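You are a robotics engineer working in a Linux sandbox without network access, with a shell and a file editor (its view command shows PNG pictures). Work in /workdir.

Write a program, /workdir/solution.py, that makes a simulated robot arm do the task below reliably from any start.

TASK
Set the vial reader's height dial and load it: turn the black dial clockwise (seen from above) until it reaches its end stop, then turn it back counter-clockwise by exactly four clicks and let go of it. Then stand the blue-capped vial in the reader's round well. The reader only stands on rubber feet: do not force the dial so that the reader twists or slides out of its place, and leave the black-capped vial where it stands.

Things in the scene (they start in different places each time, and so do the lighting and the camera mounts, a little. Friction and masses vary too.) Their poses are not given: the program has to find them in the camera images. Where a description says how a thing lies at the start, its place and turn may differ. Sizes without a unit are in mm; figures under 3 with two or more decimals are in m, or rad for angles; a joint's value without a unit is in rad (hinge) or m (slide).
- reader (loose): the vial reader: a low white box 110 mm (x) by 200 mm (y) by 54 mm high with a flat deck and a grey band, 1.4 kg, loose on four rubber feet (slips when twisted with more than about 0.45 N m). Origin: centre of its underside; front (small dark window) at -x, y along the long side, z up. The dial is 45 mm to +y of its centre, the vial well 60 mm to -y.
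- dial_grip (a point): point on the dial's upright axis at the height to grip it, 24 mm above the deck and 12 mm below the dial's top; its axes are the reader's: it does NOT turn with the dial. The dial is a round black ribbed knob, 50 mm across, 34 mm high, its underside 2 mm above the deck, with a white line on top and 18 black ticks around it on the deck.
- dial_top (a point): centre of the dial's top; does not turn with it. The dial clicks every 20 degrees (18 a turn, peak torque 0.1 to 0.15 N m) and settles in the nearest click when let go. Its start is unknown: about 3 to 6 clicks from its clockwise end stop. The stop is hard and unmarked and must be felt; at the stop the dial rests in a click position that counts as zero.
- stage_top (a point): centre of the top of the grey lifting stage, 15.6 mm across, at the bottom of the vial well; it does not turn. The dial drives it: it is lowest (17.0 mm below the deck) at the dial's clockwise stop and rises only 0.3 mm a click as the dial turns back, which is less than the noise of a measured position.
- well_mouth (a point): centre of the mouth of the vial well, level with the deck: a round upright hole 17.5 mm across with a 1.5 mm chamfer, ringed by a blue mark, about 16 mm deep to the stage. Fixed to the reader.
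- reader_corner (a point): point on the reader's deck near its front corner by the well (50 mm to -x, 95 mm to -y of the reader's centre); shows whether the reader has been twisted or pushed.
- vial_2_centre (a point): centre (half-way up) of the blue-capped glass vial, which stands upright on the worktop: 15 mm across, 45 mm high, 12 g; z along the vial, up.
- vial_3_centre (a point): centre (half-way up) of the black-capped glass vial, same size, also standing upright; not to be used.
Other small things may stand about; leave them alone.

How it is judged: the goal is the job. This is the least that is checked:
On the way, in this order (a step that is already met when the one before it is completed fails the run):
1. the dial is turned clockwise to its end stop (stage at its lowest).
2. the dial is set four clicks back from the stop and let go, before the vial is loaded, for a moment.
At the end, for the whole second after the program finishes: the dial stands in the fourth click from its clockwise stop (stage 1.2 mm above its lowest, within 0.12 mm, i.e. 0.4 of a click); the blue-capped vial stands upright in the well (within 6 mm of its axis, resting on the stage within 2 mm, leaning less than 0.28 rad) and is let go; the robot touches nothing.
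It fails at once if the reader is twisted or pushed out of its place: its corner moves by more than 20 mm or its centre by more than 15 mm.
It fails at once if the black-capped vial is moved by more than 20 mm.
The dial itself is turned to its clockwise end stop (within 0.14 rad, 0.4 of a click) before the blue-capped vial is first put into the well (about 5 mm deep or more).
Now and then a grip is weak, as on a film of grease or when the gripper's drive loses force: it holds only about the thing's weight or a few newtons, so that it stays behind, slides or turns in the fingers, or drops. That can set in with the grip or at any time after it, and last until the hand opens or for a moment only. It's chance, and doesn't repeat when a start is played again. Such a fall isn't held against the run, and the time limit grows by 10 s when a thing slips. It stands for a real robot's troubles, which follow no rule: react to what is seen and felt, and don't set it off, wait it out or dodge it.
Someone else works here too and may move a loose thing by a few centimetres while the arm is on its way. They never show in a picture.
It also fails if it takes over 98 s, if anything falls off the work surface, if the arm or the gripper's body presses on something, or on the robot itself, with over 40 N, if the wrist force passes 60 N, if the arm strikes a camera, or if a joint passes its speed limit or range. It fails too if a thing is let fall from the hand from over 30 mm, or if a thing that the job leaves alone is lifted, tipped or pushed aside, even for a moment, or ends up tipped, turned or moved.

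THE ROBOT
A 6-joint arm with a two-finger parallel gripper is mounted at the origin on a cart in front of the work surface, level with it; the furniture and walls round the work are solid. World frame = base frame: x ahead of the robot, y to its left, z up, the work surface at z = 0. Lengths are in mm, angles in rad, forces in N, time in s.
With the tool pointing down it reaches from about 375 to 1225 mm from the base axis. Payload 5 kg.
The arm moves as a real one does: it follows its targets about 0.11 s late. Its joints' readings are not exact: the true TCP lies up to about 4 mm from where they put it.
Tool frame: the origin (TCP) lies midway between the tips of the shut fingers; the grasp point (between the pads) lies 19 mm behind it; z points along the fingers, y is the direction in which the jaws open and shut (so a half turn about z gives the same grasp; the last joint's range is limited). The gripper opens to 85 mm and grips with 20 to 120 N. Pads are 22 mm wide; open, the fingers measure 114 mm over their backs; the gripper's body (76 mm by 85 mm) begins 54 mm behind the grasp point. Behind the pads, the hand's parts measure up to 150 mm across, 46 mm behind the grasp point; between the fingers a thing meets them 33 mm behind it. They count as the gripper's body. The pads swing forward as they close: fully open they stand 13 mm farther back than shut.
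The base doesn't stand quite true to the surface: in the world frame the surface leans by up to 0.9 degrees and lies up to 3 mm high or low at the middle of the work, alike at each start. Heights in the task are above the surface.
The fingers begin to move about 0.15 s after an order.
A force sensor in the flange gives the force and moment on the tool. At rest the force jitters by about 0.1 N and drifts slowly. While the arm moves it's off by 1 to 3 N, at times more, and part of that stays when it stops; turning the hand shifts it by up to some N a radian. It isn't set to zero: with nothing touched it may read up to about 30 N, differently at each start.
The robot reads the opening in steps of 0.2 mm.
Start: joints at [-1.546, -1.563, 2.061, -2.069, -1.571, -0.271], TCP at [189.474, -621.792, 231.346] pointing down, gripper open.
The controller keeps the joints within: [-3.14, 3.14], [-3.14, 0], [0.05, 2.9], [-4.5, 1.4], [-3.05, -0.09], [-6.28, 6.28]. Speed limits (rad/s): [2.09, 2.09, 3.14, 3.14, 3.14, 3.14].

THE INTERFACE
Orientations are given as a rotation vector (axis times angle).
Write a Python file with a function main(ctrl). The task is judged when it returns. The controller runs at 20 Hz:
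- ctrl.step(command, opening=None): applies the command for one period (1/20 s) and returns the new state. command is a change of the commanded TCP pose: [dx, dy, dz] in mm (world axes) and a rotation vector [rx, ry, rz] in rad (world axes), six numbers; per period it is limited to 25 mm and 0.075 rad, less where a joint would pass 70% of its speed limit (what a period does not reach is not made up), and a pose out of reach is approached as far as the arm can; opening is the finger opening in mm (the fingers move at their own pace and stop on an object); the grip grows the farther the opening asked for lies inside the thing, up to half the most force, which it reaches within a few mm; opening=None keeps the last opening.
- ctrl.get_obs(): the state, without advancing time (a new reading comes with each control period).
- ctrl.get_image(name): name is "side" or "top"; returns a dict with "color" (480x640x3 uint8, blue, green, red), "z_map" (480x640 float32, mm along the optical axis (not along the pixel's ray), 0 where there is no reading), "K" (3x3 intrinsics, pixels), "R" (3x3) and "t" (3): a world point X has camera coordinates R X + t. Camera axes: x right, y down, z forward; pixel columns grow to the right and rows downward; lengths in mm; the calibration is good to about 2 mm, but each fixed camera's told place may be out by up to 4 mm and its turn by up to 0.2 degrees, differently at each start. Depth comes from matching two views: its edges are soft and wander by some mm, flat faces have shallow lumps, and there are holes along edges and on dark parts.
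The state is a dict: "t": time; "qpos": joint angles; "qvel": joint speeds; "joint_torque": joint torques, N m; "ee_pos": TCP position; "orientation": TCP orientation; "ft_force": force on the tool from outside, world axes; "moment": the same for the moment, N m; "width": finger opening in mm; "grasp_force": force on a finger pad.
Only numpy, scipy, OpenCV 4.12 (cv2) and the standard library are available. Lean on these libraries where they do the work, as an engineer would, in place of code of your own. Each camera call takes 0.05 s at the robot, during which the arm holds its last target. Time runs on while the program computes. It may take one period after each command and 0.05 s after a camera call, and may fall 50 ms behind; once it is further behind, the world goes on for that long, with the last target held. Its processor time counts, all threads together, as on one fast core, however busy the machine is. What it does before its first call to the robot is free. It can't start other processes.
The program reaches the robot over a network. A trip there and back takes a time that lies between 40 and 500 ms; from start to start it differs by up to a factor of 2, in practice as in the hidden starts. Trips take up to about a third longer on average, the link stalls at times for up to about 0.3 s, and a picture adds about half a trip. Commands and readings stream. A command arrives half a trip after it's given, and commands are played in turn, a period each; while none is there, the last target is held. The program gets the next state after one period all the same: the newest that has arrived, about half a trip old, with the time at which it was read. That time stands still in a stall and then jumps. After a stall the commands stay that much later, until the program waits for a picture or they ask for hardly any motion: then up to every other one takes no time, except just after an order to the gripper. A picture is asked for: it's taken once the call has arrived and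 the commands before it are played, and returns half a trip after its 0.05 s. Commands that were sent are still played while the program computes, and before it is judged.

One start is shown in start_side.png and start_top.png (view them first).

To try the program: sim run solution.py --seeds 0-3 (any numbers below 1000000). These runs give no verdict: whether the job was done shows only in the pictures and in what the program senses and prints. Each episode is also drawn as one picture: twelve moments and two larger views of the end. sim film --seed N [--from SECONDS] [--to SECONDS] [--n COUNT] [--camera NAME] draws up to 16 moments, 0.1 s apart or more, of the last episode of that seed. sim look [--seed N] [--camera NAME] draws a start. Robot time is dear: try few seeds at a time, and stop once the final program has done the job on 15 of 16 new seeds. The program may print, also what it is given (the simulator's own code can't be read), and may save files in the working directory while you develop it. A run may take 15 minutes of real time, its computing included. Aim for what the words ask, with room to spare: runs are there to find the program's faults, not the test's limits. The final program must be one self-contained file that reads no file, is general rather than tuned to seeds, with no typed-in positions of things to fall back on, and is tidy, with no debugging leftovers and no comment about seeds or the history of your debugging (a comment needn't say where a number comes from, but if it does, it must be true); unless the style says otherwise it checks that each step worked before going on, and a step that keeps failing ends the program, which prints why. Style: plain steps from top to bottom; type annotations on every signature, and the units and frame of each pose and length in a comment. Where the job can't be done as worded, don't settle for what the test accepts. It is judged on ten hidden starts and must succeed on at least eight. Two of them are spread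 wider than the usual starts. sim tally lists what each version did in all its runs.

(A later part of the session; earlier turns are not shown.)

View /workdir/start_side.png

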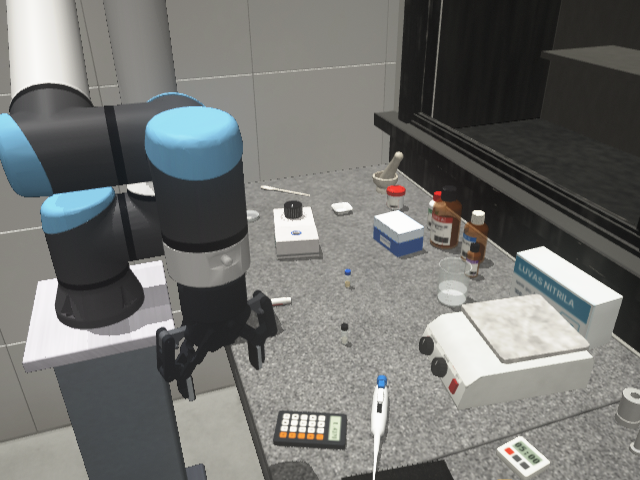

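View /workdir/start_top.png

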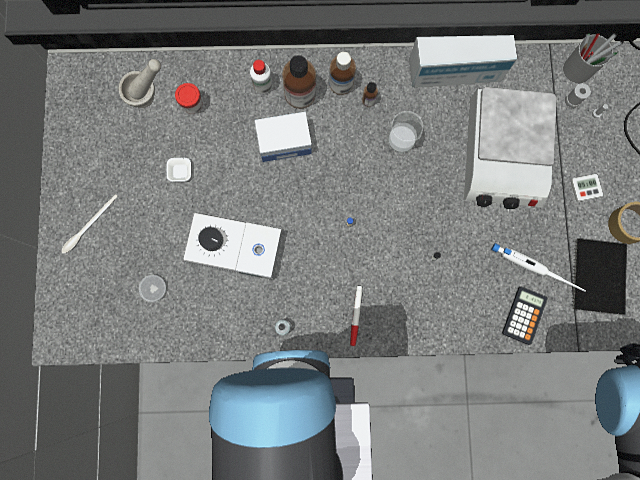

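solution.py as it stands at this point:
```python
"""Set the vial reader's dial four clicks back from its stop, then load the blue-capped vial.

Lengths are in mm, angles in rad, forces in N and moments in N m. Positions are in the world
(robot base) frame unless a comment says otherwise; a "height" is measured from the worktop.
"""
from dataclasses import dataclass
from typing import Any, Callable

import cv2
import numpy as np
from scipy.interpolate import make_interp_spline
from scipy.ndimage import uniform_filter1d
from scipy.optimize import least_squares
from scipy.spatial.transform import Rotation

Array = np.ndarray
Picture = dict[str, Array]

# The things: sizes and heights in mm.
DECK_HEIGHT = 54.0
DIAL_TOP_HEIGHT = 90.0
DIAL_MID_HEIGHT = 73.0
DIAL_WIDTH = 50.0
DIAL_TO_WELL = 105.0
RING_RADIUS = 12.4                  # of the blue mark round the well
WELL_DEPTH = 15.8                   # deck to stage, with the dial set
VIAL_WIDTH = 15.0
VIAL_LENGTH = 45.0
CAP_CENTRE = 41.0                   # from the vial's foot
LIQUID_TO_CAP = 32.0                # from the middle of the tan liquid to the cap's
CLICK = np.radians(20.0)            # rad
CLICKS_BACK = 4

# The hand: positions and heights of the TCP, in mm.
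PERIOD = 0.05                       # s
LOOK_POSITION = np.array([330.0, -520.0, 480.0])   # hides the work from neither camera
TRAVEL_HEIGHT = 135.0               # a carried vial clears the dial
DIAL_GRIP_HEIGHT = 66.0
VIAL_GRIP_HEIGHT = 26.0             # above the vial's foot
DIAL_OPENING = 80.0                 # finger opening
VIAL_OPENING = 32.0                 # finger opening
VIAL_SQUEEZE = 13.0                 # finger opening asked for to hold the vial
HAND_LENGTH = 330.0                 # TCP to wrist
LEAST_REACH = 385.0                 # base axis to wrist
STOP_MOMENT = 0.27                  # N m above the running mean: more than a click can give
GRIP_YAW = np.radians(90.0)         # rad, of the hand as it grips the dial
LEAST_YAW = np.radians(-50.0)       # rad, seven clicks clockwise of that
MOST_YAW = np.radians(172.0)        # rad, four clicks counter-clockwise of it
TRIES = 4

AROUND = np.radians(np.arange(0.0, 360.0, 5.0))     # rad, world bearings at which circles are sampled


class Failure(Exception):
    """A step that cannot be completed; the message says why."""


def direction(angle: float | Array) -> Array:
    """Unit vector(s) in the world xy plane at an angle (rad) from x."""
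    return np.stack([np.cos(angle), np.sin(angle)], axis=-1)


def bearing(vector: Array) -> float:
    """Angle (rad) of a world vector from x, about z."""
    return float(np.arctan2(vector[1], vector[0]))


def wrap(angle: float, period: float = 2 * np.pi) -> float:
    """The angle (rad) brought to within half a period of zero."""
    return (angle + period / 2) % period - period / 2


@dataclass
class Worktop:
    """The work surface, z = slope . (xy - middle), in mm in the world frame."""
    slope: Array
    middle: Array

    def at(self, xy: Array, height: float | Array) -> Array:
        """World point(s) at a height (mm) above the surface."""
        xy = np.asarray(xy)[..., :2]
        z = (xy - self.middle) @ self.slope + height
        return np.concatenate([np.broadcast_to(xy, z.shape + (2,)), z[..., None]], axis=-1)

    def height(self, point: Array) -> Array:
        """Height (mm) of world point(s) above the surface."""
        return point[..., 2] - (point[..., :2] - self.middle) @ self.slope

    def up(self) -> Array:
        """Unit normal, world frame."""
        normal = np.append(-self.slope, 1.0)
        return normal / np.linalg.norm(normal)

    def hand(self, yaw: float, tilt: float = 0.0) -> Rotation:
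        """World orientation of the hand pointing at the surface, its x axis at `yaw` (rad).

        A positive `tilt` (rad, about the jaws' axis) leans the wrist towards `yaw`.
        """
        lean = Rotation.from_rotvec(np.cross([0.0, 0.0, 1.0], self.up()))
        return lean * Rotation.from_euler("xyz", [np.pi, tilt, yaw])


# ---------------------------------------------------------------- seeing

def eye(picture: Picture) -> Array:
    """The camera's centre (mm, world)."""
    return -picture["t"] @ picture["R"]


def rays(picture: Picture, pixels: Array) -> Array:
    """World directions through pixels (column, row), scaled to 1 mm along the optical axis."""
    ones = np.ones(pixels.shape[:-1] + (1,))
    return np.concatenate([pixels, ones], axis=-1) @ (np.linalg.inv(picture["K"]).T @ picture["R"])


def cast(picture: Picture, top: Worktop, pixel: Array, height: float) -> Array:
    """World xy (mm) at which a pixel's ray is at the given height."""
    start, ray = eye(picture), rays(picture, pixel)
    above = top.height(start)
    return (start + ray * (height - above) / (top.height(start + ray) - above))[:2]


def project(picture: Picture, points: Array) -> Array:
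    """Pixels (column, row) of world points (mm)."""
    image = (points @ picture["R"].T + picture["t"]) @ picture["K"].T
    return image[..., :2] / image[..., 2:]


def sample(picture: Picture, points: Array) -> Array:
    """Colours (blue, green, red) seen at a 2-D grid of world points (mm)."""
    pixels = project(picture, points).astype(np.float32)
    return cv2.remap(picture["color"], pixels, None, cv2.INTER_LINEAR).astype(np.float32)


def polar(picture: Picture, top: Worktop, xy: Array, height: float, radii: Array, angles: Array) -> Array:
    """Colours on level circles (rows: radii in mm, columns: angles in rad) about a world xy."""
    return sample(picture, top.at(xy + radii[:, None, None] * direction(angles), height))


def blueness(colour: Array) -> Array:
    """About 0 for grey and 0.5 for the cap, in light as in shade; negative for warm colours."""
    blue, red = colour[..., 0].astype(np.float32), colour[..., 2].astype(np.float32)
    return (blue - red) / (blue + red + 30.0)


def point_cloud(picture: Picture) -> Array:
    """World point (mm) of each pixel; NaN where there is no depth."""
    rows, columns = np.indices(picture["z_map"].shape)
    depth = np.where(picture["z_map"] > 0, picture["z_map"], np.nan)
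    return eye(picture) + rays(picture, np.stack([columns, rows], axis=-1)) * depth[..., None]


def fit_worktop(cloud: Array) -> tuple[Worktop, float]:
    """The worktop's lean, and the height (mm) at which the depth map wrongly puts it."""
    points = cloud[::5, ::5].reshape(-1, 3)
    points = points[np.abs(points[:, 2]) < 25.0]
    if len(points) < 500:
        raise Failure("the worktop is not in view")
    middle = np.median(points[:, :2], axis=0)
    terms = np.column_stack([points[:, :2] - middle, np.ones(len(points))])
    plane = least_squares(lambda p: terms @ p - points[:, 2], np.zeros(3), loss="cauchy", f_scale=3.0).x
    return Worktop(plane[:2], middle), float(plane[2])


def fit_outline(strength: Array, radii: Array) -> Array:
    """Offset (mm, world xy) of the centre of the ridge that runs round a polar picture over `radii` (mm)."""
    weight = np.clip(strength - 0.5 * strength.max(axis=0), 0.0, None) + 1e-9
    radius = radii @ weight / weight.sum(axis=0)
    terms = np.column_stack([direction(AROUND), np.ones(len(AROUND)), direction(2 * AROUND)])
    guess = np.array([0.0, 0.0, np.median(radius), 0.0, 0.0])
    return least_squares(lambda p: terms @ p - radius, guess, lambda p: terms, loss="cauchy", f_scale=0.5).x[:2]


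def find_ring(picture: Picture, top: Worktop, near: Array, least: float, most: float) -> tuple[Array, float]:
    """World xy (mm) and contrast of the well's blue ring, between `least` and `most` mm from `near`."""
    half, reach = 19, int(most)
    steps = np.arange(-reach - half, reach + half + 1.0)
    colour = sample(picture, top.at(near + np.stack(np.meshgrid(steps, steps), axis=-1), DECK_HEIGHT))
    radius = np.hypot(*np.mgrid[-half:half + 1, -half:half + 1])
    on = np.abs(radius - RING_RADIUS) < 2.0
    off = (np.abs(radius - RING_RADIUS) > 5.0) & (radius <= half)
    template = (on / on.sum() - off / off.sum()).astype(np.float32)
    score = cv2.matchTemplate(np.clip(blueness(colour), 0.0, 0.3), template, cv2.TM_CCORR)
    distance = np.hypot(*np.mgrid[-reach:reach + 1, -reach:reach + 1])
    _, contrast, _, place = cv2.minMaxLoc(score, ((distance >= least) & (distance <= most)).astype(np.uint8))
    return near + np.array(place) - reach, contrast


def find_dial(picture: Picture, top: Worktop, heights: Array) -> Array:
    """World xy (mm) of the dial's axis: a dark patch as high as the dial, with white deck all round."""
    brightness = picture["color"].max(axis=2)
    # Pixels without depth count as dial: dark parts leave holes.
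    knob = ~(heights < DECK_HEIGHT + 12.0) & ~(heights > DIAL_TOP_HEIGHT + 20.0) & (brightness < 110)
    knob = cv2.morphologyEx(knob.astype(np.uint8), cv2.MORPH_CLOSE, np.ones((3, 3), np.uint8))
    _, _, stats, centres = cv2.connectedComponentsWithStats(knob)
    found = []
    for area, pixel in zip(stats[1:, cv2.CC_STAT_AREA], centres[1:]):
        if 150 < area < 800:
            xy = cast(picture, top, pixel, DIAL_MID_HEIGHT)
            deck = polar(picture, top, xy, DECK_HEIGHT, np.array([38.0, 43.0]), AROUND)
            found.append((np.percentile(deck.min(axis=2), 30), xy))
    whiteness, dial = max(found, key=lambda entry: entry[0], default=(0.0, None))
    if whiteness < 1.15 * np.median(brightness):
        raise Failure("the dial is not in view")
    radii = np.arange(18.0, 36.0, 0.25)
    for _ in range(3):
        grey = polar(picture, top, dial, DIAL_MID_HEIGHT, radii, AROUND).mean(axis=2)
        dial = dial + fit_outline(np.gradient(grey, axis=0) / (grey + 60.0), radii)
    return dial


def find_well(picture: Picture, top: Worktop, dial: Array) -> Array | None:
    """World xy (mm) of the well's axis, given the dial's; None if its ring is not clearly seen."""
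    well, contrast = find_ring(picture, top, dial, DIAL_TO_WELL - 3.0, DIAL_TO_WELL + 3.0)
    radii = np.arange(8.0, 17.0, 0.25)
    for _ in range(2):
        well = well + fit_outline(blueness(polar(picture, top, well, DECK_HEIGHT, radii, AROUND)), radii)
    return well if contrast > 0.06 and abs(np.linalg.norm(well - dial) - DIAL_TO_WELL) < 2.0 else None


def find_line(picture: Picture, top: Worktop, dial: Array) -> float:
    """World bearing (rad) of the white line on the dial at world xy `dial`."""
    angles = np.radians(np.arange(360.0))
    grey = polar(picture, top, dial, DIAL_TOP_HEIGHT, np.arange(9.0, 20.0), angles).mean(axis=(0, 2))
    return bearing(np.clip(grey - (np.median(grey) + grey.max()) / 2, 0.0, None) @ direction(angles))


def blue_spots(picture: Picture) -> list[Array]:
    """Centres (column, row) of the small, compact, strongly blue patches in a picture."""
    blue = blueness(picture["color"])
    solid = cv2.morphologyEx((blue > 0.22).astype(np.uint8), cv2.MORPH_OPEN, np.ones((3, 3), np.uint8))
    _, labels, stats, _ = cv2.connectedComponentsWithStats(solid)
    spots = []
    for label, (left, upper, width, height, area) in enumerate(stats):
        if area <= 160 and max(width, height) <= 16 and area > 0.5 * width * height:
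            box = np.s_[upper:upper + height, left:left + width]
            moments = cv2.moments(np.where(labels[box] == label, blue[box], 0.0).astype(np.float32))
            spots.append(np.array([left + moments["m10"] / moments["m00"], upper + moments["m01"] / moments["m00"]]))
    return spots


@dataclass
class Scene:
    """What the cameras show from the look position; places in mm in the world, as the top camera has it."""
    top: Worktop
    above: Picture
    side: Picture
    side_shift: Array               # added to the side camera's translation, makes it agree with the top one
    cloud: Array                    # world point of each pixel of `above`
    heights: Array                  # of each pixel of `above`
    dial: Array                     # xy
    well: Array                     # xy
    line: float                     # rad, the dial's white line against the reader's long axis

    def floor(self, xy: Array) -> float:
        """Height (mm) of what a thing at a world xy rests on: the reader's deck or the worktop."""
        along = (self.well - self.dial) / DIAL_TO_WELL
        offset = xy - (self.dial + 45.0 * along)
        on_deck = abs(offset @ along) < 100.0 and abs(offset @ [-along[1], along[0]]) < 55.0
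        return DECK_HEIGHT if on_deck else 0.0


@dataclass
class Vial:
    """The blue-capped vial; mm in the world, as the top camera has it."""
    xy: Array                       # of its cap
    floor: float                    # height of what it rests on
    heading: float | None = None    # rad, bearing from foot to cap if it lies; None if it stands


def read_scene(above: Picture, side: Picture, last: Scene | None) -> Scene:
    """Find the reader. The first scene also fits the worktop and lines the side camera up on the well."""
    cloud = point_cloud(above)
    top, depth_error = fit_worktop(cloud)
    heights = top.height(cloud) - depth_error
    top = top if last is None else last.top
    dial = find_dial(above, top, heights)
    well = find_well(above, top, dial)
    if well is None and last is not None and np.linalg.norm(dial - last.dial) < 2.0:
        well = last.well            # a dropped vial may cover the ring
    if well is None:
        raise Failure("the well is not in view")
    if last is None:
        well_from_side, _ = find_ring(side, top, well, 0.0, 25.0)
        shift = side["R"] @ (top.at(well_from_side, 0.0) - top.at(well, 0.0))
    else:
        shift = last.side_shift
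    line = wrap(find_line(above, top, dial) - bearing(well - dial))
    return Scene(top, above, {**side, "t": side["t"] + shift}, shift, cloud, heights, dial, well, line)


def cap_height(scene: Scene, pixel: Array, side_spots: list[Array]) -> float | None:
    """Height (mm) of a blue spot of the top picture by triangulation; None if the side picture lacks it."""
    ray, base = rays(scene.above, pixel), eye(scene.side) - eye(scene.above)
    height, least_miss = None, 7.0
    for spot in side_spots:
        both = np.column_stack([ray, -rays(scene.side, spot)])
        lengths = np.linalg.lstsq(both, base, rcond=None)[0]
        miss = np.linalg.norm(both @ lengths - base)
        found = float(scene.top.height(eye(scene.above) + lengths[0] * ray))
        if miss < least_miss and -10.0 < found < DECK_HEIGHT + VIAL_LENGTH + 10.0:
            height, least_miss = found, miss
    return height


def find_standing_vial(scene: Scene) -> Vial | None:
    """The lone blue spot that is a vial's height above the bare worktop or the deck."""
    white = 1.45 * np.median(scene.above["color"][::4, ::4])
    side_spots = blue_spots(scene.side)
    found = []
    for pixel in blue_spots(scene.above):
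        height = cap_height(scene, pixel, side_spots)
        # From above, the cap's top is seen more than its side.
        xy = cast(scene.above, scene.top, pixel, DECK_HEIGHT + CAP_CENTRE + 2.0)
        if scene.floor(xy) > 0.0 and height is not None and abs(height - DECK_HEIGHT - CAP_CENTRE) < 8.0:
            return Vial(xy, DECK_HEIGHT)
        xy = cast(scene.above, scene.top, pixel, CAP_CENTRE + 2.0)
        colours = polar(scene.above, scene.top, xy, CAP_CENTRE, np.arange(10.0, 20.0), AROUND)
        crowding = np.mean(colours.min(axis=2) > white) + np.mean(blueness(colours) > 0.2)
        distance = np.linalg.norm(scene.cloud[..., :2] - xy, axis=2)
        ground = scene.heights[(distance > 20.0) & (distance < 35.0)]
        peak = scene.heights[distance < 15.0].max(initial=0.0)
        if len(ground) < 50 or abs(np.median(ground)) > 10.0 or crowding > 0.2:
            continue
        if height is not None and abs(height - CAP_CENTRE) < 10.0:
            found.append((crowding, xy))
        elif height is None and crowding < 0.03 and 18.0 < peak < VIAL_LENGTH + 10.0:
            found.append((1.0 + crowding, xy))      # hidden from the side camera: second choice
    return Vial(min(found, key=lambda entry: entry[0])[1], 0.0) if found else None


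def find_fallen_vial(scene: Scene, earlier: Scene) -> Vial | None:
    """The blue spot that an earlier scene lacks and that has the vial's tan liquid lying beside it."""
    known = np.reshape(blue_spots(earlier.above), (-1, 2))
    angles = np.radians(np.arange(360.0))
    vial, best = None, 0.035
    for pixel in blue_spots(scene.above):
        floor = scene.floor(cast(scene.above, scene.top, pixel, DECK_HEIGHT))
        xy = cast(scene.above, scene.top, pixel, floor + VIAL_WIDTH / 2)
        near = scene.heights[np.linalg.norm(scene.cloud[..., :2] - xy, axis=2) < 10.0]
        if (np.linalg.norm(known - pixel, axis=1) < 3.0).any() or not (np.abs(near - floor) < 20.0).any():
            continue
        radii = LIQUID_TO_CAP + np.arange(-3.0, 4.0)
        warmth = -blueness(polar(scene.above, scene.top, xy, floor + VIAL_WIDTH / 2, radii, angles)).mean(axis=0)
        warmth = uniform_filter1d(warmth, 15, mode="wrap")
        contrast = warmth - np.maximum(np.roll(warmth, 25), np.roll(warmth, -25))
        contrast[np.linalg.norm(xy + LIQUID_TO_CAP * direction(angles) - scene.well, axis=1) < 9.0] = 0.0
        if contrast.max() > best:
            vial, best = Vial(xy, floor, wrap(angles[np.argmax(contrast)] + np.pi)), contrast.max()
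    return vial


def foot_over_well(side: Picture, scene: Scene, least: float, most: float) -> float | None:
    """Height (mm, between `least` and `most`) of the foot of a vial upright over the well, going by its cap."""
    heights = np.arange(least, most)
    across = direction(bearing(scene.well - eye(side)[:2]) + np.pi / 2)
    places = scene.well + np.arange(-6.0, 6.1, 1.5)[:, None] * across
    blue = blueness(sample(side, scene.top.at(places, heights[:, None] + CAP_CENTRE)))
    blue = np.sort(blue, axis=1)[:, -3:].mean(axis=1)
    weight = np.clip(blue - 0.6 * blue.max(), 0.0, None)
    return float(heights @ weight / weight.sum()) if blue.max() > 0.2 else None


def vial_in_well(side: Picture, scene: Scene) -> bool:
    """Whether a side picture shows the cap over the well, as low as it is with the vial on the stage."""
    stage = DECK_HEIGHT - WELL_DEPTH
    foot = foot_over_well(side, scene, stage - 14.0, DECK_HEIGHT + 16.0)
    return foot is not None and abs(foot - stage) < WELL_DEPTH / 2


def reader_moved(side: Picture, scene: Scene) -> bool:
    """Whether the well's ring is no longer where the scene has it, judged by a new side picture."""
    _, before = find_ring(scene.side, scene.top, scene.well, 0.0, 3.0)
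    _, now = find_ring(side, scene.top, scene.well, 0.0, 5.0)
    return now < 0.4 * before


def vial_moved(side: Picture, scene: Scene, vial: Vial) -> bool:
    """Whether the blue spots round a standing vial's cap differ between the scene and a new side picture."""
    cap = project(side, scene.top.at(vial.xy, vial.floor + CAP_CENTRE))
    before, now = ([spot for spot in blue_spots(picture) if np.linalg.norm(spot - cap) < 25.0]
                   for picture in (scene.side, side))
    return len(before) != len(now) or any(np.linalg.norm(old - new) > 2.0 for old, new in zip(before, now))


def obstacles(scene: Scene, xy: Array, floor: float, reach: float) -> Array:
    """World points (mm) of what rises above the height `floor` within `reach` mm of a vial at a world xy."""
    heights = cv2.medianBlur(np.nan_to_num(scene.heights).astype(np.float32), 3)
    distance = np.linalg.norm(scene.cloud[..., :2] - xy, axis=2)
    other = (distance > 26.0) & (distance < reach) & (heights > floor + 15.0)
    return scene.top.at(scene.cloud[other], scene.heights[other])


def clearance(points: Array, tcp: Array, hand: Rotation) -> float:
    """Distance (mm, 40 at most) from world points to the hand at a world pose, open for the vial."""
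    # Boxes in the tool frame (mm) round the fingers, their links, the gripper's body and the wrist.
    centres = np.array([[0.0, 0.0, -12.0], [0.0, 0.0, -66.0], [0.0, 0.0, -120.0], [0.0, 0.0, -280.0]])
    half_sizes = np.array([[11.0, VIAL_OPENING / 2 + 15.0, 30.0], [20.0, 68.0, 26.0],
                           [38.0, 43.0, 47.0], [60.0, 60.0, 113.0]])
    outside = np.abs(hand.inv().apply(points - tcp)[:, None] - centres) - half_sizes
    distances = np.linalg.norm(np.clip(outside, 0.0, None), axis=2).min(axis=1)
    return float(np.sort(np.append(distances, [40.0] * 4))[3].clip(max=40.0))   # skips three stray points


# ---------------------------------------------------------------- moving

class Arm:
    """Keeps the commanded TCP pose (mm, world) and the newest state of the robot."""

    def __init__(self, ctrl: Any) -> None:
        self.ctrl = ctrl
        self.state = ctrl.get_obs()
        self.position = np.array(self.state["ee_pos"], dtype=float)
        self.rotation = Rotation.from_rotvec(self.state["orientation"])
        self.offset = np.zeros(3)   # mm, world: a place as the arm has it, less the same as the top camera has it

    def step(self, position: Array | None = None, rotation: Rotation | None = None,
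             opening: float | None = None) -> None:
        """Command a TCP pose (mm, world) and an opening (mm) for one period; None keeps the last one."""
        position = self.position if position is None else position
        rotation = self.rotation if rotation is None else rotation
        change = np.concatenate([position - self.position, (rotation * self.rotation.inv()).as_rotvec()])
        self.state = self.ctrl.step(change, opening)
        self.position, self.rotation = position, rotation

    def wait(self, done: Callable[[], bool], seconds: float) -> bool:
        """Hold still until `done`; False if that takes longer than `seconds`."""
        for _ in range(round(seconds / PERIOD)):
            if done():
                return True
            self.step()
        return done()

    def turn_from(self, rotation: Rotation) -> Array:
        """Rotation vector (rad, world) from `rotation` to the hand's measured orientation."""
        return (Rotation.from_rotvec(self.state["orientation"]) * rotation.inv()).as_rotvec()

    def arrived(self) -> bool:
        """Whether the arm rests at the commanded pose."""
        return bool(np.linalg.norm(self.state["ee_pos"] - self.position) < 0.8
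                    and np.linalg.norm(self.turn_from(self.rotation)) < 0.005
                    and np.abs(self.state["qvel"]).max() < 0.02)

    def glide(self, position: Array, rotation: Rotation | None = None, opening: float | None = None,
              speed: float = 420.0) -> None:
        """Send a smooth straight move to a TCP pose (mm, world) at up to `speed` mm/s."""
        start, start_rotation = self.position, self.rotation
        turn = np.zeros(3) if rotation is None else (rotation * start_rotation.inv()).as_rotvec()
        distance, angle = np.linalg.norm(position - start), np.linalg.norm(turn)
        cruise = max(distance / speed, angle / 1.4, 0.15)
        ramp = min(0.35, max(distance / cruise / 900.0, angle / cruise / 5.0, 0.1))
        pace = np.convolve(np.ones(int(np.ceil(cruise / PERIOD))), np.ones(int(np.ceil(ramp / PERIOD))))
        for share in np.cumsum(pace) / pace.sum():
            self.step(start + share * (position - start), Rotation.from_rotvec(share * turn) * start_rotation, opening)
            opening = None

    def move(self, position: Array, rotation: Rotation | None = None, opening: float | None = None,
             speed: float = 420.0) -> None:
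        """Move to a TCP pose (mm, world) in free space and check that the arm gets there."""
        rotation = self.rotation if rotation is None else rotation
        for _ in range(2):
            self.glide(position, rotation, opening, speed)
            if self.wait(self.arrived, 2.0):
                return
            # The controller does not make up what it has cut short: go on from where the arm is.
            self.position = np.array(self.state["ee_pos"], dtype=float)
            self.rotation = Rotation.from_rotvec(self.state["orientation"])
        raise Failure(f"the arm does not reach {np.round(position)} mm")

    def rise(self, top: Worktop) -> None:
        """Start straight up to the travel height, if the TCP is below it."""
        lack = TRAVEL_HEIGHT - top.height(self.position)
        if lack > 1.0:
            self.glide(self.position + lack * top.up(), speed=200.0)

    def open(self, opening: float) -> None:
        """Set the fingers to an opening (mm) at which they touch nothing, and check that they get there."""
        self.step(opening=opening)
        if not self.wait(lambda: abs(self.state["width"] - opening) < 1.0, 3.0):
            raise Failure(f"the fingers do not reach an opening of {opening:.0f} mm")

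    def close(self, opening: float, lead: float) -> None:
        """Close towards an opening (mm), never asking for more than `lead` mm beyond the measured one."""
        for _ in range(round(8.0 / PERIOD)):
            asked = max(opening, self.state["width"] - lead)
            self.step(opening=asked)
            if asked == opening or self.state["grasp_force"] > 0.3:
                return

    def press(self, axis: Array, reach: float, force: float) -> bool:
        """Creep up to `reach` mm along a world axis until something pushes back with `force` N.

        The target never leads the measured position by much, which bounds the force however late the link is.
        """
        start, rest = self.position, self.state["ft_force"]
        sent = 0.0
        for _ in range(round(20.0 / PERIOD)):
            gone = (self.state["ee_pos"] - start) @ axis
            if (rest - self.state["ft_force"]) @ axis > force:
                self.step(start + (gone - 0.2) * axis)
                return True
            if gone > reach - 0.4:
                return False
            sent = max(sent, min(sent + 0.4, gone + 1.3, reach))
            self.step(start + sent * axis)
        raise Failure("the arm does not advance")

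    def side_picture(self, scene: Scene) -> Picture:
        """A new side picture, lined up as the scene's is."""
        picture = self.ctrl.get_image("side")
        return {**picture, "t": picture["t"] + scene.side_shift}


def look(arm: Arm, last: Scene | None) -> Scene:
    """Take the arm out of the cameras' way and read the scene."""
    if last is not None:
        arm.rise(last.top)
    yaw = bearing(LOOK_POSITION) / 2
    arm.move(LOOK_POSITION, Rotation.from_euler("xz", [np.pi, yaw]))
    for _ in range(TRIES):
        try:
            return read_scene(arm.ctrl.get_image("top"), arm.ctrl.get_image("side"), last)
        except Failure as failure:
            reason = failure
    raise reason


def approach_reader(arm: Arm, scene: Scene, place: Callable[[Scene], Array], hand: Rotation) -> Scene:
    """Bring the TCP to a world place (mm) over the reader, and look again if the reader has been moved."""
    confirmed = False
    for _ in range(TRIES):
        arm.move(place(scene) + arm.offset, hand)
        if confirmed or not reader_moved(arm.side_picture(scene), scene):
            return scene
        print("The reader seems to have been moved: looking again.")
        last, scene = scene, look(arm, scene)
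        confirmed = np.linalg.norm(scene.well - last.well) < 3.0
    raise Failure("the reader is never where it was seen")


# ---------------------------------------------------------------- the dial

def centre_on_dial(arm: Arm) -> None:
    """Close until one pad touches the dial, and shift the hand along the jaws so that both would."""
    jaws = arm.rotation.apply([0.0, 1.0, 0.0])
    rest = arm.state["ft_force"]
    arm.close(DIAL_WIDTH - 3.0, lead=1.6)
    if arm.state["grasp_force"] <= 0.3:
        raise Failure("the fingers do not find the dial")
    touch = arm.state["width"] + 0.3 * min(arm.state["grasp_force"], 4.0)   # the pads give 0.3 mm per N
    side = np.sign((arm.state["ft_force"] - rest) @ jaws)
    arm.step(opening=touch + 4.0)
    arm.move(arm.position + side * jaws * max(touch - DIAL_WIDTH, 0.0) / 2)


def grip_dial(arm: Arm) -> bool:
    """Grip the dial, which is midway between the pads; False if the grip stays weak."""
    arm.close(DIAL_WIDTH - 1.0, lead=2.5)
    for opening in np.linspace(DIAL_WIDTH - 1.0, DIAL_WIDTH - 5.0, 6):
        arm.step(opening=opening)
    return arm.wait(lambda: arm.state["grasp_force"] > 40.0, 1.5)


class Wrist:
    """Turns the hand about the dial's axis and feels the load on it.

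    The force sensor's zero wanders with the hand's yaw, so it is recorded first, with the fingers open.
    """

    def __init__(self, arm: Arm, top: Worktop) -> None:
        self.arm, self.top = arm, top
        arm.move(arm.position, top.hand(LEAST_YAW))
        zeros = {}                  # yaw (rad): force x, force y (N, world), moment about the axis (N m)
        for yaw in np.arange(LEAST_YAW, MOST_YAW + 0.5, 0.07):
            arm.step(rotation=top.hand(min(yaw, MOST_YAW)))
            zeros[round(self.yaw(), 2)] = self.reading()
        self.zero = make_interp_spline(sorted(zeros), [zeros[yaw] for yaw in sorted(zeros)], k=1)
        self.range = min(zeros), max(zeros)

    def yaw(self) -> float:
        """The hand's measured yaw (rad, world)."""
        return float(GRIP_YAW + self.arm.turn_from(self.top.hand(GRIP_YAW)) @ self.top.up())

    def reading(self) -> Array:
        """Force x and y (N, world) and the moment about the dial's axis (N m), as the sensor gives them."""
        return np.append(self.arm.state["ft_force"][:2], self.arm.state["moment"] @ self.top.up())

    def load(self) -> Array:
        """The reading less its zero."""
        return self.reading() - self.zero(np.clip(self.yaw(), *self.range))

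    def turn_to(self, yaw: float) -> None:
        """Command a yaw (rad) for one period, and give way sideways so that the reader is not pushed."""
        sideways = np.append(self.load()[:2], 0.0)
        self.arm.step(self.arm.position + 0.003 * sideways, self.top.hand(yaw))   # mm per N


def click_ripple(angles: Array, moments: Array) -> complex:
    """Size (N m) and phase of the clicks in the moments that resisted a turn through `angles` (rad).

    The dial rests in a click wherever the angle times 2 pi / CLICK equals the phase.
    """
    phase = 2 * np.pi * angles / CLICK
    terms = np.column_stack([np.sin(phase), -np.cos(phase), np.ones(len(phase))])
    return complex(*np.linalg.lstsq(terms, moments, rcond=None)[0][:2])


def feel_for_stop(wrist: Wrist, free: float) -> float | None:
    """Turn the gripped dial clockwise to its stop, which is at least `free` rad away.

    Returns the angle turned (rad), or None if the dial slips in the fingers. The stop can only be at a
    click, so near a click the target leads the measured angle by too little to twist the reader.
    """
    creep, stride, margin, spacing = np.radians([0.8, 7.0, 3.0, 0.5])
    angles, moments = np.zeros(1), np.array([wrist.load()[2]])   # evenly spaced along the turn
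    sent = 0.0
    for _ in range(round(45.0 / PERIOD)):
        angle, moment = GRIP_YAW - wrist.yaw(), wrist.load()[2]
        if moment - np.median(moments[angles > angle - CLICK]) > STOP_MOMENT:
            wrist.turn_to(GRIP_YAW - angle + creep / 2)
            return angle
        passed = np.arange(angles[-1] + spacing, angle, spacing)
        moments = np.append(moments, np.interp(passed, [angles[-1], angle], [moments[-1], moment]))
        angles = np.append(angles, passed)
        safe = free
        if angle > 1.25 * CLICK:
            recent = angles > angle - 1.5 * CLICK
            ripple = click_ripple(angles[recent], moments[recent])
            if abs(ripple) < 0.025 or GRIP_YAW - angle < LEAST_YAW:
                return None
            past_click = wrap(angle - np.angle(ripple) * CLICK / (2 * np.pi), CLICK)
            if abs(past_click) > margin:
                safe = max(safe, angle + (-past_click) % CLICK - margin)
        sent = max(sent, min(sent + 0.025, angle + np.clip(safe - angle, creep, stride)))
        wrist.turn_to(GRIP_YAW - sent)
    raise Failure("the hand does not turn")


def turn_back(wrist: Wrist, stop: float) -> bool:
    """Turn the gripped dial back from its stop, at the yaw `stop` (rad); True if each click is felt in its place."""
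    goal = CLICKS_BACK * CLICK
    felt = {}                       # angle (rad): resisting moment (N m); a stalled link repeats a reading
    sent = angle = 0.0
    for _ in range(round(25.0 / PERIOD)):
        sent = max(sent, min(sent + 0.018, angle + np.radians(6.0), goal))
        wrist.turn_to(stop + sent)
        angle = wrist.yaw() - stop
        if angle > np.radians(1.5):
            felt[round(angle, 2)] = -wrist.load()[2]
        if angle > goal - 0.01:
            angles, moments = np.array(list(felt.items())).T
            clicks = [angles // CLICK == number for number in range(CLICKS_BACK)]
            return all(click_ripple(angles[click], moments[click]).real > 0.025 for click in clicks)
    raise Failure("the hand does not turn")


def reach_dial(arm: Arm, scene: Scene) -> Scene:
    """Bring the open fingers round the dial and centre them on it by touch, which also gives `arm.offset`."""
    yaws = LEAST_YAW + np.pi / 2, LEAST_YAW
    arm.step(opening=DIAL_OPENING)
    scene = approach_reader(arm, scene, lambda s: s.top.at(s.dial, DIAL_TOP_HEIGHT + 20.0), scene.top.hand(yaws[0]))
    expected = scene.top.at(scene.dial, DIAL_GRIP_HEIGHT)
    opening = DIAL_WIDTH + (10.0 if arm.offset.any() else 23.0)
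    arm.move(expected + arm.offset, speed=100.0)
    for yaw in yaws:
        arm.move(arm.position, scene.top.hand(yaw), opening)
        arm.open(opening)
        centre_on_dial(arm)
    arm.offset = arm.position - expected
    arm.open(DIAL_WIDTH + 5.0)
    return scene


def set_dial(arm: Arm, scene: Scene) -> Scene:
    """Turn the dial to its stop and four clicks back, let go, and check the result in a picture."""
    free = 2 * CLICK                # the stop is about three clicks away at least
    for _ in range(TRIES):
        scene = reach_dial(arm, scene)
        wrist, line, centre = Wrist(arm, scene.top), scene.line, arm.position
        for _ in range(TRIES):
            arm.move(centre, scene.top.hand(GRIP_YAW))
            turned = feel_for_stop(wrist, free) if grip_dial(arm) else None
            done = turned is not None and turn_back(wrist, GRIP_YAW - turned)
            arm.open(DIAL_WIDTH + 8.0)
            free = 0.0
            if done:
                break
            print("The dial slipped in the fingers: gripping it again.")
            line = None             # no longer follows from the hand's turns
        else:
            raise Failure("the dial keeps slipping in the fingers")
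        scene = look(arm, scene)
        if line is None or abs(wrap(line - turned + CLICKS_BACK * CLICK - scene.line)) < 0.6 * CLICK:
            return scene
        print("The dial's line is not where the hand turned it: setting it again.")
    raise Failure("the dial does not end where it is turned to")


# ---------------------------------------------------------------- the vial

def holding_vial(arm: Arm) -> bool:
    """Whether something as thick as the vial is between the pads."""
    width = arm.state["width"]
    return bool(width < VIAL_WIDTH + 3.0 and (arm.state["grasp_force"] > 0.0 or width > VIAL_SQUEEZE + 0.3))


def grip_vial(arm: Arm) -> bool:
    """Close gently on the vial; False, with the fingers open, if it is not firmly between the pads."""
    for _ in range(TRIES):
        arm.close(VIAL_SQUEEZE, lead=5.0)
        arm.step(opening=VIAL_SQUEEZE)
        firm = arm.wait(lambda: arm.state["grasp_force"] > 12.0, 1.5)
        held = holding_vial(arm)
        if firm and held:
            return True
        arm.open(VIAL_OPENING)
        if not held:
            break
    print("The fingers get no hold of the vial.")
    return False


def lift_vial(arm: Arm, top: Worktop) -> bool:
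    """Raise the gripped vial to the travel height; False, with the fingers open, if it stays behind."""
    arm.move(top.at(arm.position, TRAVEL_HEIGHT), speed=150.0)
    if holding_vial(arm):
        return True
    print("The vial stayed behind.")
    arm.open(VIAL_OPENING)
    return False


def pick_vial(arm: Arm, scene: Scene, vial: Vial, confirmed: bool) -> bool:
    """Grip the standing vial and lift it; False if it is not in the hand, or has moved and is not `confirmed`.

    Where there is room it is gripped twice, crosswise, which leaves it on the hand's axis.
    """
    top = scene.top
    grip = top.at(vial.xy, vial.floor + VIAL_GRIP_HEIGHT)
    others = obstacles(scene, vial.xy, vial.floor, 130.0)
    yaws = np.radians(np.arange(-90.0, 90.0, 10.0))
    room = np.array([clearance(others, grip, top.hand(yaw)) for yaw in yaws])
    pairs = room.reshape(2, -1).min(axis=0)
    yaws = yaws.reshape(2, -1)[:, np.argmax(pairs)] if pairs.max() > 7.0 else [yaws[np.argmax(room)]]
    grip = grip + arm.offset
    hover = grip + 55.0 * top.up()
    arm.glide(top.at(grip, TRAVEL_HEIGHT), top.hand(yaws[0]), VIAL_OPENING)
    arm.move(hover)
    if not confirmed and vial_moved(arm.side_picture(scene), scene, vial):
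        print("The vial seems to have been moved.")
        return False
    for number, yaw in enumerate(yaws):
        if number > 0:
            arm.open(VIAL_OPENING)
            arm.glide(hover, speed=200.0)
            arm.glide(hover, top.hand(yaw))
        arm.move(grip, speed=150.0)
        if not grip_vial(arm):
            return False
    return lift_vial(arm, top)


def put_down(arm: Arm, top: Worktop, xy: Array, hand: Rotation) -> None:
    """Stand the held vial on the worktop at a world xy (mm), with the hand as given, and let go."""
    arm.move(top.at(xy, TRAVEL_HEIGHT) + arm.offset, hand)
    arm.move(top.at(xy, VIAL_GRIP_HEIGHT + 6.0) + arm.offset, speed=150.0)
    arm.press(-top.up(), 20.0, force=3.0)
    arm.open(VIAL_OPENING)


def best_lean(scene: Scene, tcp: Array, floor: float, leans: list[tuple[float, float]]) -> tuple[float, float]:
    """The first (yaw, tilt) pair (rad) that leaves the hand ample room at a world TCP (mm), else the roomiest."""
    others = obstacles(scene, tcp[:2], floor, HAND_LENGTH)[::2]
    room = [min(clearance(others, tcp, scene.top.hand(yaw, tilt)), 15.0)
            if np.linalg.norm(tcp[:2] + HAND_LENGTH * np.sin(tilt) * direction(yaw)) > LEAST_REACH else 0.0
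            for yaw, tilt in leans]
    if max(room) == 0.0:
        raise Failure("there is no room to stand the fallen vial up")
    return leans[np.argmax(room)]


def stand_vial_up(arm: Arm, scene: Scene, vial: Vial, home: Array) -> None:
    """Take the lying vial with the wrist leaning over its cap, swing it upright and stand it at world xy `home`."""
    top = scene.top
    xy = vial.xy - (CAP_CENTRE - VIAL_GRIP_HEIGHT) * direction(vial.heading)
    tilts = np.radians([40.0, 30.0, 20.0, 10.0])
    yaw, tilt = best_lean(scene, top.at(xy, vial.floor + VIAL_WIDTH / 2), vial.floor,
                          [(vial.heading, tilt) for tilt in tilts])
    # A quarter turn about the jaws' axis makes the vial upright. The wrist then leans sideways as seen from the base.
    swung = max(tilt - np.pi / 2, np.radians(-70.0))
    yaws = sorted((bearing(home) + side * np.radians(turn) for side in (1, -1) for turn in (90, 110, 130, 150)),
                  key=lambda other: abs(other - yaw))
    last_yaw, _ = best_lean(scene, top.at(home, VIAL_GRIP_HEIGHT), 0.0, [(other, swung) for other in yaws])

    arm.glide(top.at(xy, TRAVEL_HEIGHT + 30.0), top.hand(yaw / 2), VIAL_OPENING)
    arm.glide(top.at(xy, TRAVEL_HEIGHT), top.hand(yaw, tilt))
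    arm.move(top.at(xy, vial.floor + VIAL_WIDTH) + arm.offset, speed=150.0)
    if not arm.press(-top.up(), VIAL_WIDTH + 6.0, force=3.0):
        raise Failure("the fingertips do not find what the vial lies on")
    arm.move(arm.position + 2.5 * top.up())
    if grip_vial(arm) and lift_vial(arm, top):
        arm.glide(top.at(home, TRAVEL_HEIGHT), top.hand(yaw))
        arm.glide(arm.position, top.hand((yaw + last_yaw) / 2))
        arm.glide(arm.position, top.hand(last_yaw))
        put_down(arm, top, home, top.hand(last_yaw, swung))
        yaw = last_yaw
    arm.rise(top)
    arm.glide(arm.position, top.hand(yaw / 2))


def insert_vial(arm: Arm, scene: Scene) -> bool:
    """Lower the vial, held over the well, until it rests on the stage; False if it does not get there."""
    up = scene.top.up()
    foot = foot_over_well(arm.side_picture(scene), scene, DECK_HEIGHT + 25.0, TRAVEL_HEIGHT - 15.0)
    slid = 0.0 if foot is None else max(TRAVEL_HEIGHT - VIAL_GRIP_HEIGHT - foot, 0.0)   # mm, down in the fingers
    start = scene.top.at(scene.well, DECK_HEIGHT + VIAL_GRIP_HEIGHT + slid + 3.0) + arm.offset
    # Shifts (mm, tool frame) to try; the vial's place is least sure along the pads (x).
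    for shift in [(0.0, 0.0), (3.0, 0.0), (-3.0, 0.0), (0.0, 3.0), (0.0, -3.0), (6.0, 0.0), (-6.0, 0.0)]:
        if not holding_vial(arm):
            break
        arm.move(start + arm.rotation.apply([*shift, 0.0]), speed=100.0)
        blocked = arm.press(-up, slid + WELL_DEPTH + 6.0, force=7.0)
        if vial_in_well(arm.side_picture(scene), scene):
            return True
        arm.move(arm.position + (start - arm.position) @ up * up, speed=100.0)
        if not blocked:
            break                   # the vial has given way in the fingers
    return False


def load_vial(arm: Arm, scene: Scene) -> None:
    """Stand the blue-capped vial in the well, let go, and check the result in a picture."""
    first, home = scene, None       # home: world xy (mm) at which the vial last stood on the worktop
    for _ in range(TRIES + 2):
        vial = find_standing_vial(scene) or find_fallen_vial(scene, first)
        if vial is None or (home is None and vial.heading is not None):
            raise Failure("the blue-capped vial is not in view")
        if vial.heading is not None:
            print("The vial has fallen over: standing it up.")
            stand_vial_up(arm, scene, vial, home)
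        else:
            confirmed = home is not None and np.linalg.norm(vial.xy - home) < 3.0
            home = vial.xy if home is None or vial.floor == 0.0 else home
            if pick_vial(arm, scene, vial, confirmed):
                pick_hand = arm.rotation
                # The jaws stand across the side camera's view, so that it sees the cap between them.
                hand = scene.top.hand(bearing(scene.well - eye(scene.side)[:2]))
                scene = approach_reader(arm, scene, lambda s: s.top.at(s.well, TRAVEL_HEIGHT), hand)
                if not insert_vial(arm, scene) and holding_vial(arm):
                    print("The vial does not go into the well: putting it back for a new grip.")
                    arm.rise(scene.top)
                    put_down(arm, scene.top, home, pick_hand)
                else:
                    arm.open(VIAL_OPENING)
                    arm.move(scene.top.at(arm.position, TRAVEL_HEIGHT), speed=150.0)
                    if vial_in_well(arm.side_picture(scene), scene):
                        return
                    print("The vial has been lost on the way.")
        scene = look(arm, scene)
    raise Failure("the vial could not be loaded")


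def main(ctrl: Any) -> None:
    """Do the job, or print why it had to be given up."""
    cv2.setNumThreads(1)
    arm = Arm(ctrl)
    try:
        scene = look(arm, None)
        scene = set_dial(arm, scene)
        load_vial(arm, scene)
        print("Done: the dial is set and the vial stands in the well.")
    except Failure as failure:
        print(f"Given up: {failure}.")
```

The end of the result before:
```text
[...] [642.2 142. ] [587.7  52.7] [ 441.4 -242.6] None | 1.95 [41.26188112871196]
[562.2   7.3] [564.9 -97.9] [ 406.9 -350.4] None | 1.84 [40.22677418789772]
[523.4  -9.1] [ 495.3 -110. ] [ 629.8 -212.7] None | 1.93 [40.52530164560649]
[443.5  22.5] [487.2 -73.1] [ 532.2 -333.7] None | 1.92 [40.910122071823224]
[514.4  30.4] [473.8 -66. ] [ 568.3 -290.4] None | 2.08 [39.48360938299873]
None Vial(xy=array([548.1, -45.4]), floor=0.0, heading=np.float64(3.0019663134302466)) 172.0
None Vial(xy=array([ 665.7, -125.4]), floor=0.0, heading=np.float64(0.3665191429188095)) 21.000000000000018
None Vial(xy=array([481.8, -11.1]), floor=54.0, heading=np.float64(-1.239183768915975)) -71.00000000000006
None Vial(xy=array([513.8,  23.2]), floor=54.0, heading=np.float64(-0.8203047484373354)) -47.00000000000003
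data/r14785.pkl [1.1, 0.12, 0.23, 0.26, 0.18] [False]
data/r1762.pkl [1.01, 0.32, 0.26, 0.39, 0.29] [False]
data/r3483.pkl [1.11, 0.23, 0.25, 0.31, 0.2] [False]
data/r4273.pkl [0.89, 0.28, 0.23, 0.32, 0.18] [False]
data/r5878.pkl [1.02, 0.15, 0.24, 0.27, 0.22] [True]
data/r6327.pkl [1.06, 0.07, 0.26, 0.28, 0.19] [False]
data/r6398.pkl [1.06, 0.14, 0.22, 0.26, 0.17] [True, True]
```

```bash
cd /workdir; python3 - <<'E'
s=open('solution.py').read()
s=s.replace("return now < 0.4 * before","return now < 0.6 * before")
s=s.replace("    arm.glide(top.at(xy, TRAVEL_HEIGHT), top.hand(yaw, tilt))\n","    arm.move(top.at(xy, TRAVEL_HEIGHT), top.hand(yaw, tilt))\n")
open('solution.py','w').write(s)
E
cat > hook.txt <<'E'
_H={'n':0,'done':False,'k':0}
_trace('approach_reader',False)
def _HOOK(s,o):
    tag=_D['tag']
    if _H['done']: return o
    if MODE.startswith('drop') and (tag=='approach_reader' and s.s['width']<20 or _H['k']):
        _H['n']+=1
        if _H['n']>=int(MODE[4:]):
            _H['k']+=1
            if _H['k']==1: print('INJECT drop',s.s['t']); return 18.
            if _H['k']==7: _H['done']=True; return 13.
    if MODE.startswith('slipin') and tag=='feel_for_stop':
        _H['n']+=1
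        if _H['n']==int(MODE[6:]): print('INJECT weak',s.s['t']); _H['done']=True; return 50.2
    if MODE.startswith('slipback') and tag=='turn_back':
        _H['n']+=1
        if _H['n']==int(MODE[8:]): print('INJECT weak',s.s['t']); return 50.6
        if _H['n']==int(MODE[8:])+20: _H['done']=True; return 45.
    return o
E
r(){ (cat solution.py wrap.txt hook.txt; echo "MODE='$1'") > t_$1.py; sim run t_$1.py --seeds $2 | grep -v foot_over; }
r drop6 11; r drop30 12; r slipin50 13; r slipback30 14
```

```text
seed 11: ran (75.04 s, 1.07 s of it while the program computed)
  peaks (forces smoothed over 0.04 s; joint_speed as a share of its limit): {'wrist_N': 18.4, 'joint_speed': 0.44}
  printed:
    1.3 look: dial [514.5  30.5] well [473.8 -66. ] yaw -112.9 line -18.9
    13.7 reach_dial: [ 7.7 -1.3  0. ]
    27.2 feel_for_stop: 71.9
    31.4 turn_back: (True, [(0.07-0j), (0.1-0.01j), (0.05-0.02j), (0.08-0.01j)])
    34.6 look: dial [514.2  30.6] well [473.7 -66.1] yaw -112.7 line -10.5
    34.6 find_standing_vial: Vial(xy=array([ 568.25221431, -290.4182146 ]), floor=0.0, heading=None)
    45.7 pick_vial: True
    INJECT drop 45.9917
    47.0 insert_vial: (False, 'depth', -55.0)
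    The vial has been lost on the way.
    50.5 look: dial [514.2  30.6] well [473.7 -66.1] yaw -112.7 line -10.2
    50.5 find_standing_vial: None
    50.5 find_fallen_vial: Vial(xy=array([ 535.1122847 , -128.51973552]), floor=0.0, heading=np.float64(1.3439035240356336))
    The vial has fallen over: standing it up.
    50.5 best_lean: [77. 10.]
    50.5 best_lean: [-137.  -70.]
    The fingers get no hold of the vial.
    59.6 stand_vial_up: None
    61.6 look: dial [514.1  30.6] well [473.7 -66.1] yaw -112.7 line -10.3
    61.6 find_standing_vial: None
    61.6 find_fallen_vial: Vial(xy=array([ 535.07397793, -128.52986068]), floor=0.0, heading=np.float64(1.3439035240356336))
    The vial has fallen over: standing it up.
    61.6 best_lean: [77. 10.]
    61.6 best_lean: [ 63. -70.]
    The fingers get no hold of the vial.
    70.9 stand_vial_up: None
    72.9 look: dial [514.2  30.6] well [473.7 -66.1] yaw -112.7 line -10.4
    72.9 find_standing_vial: None
    72.9 find_fallen_vial: Vial(xy=array([ 535.0516336 , -128.50160951]), floor=0.0, heading=np.float64(1.3439035240356336))
    The vial has fallen over: standing it up.
    Given up: there is no room to stand the fallen vial up.
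    log 9692
seed 11 drawn, picture: /workdir/pics/film_34_11.png
1 run
seed 12: ran (59.34 s, 0.28 s of it while the program computed)
  peaks (forces smoothed over 0.04 s; joint_speed as a share of its limit): {'wrist_N': 11.03, 'joint_speed': 0.45}
  printed:
    1.3 look: dial [642.2 142.1] well [587.8  52.7] yaw -121.4 line -6.2
    15.8 reach_dial: [ 2.  -3.9  0. ]
    30.6 feel_for_stop: 83.6
    35.2 turn_back: (True, [(0.08-0.01j), (0.08+0j), (0.05+0j), (0.05+0j)])
    38.6 look: dial [642. 142.] well [587.7  52.8] yaw -121.3 line -9.9
    38.6 find_standing_vial: Vial(xy=array([ 441.33279639, -242.57025508]), floor=0.0, heading=None)
    49.7 pick_vial: True
    INJECT drop 51.175
    56.4 insert_vial: (True, 'depth', -6.5)
    Done: the dial is set and the vial stands in the well.
    log 5342
seed 12 drawn, picture: /workdir/pics/film_35_12.png
1 run
seed 13: ran (79.18 s, 0.23 s of it while the program computed)
  peaks (forces smoothed over 0.04 s; joint_speed as a share of its limit): {'wrist_N': 18.1, 'joint_speed': 0.44}; upsets: ['vial_2 was moved 32 mm at 52.5 s']
  printed:
    1.4 look: dial [595.9 212.2] well [589.1 107.5] yaw -93.7 line -22.8
    18.7 reach_dial: [ 0.1 -2.  -0. ]
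    INJECT weak 27.55
    30.7 feel_for_stop: None
    The dial slipped in the fingers: gripping it again.
    42.3 feel_for_stop: 20.3
    46.6 turn_back: (True, [(0.05+0j), (0.06+0j), (0.07-0.01j), (0.09-0.01j)])
    50.5 look: dial [595.4 212.3] well [589.  107.5] yaw -93.5 line -10.0
    50.5 find_standing_vial: Vial(xy=array([ 671.86092952, -196.09584885]), floor=0.0, heading=None)
    The vial seems to have been moved.
    53.6 pick_vial: False
    56.4 look: dial [595.4 212.3] well [589.  107.5] yaw -93.5 line -10.1
    56.4 find_standing_vial: Vial(xy=array([ 653.31971173, -223.00011634]), floor=0.0, heading=None)
    67.7 pick_vial: True
    76.0 insert_vial: (True, 'depth', 15.7)
    Done: the dial is set and the vial stands in the well.
    log 3334
seed 13 drawn, picture: /workdir/pics/film_36_13.png
1 run
seed 14: ran (99.07 s, 0.49 s of it while the program computed)
  peaks (forces smoothed over 0.04 s; joint_speed as a share of its limit): {'wrist_N': 17.53, 'joint_speed': 0.46}
  printed:
    1.3 look: dial [443.4  22.5] well [487.1 -73.1] yaw -65.4 line 5.8
    13.8 reach_dial: [ 2.4 -7.3  0. ]
    30.4 feel_for_stop: 100.6
    INJECT weak 31.8833
    34.7 turn_back: (True, [(0.09-0.01j), (0.07-0.01j), (0.03+0.02j), (0.09+0.04j)])
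    37.8 look: dial [443.3  22.5] well [487.1 -73.1] yaw -65.4 line -34.8
    The dial's line is not where the hand turned it: setting it again.
    48.5 reach_dial: [ 2.3 -7.5  0. ]
    67.8 feel_for_stop: 60.4
    71.8 turn_back: (True, [(0.11+0j), (0.08+0.01j), (0.07-0.02j), (0.07+0.01j)])
    75.1 look: dial [443.1  22.7] well [486.9 -73. ] yaw -65.4 line -14.7
    75.1 find_standing_vial: Vial(xy=array([ 532.17900126, -333.57399177]), floor=0.0, heading=None)
    87.4 pick_vial: True
    95.9 insert_vial: (True, 'depth', 18.5)
    Done: the dial is set and the vial stands in the well.
    log 8024
seed 14 drawn, picture: /workdir/pics/film_37_14.png
1 run
```

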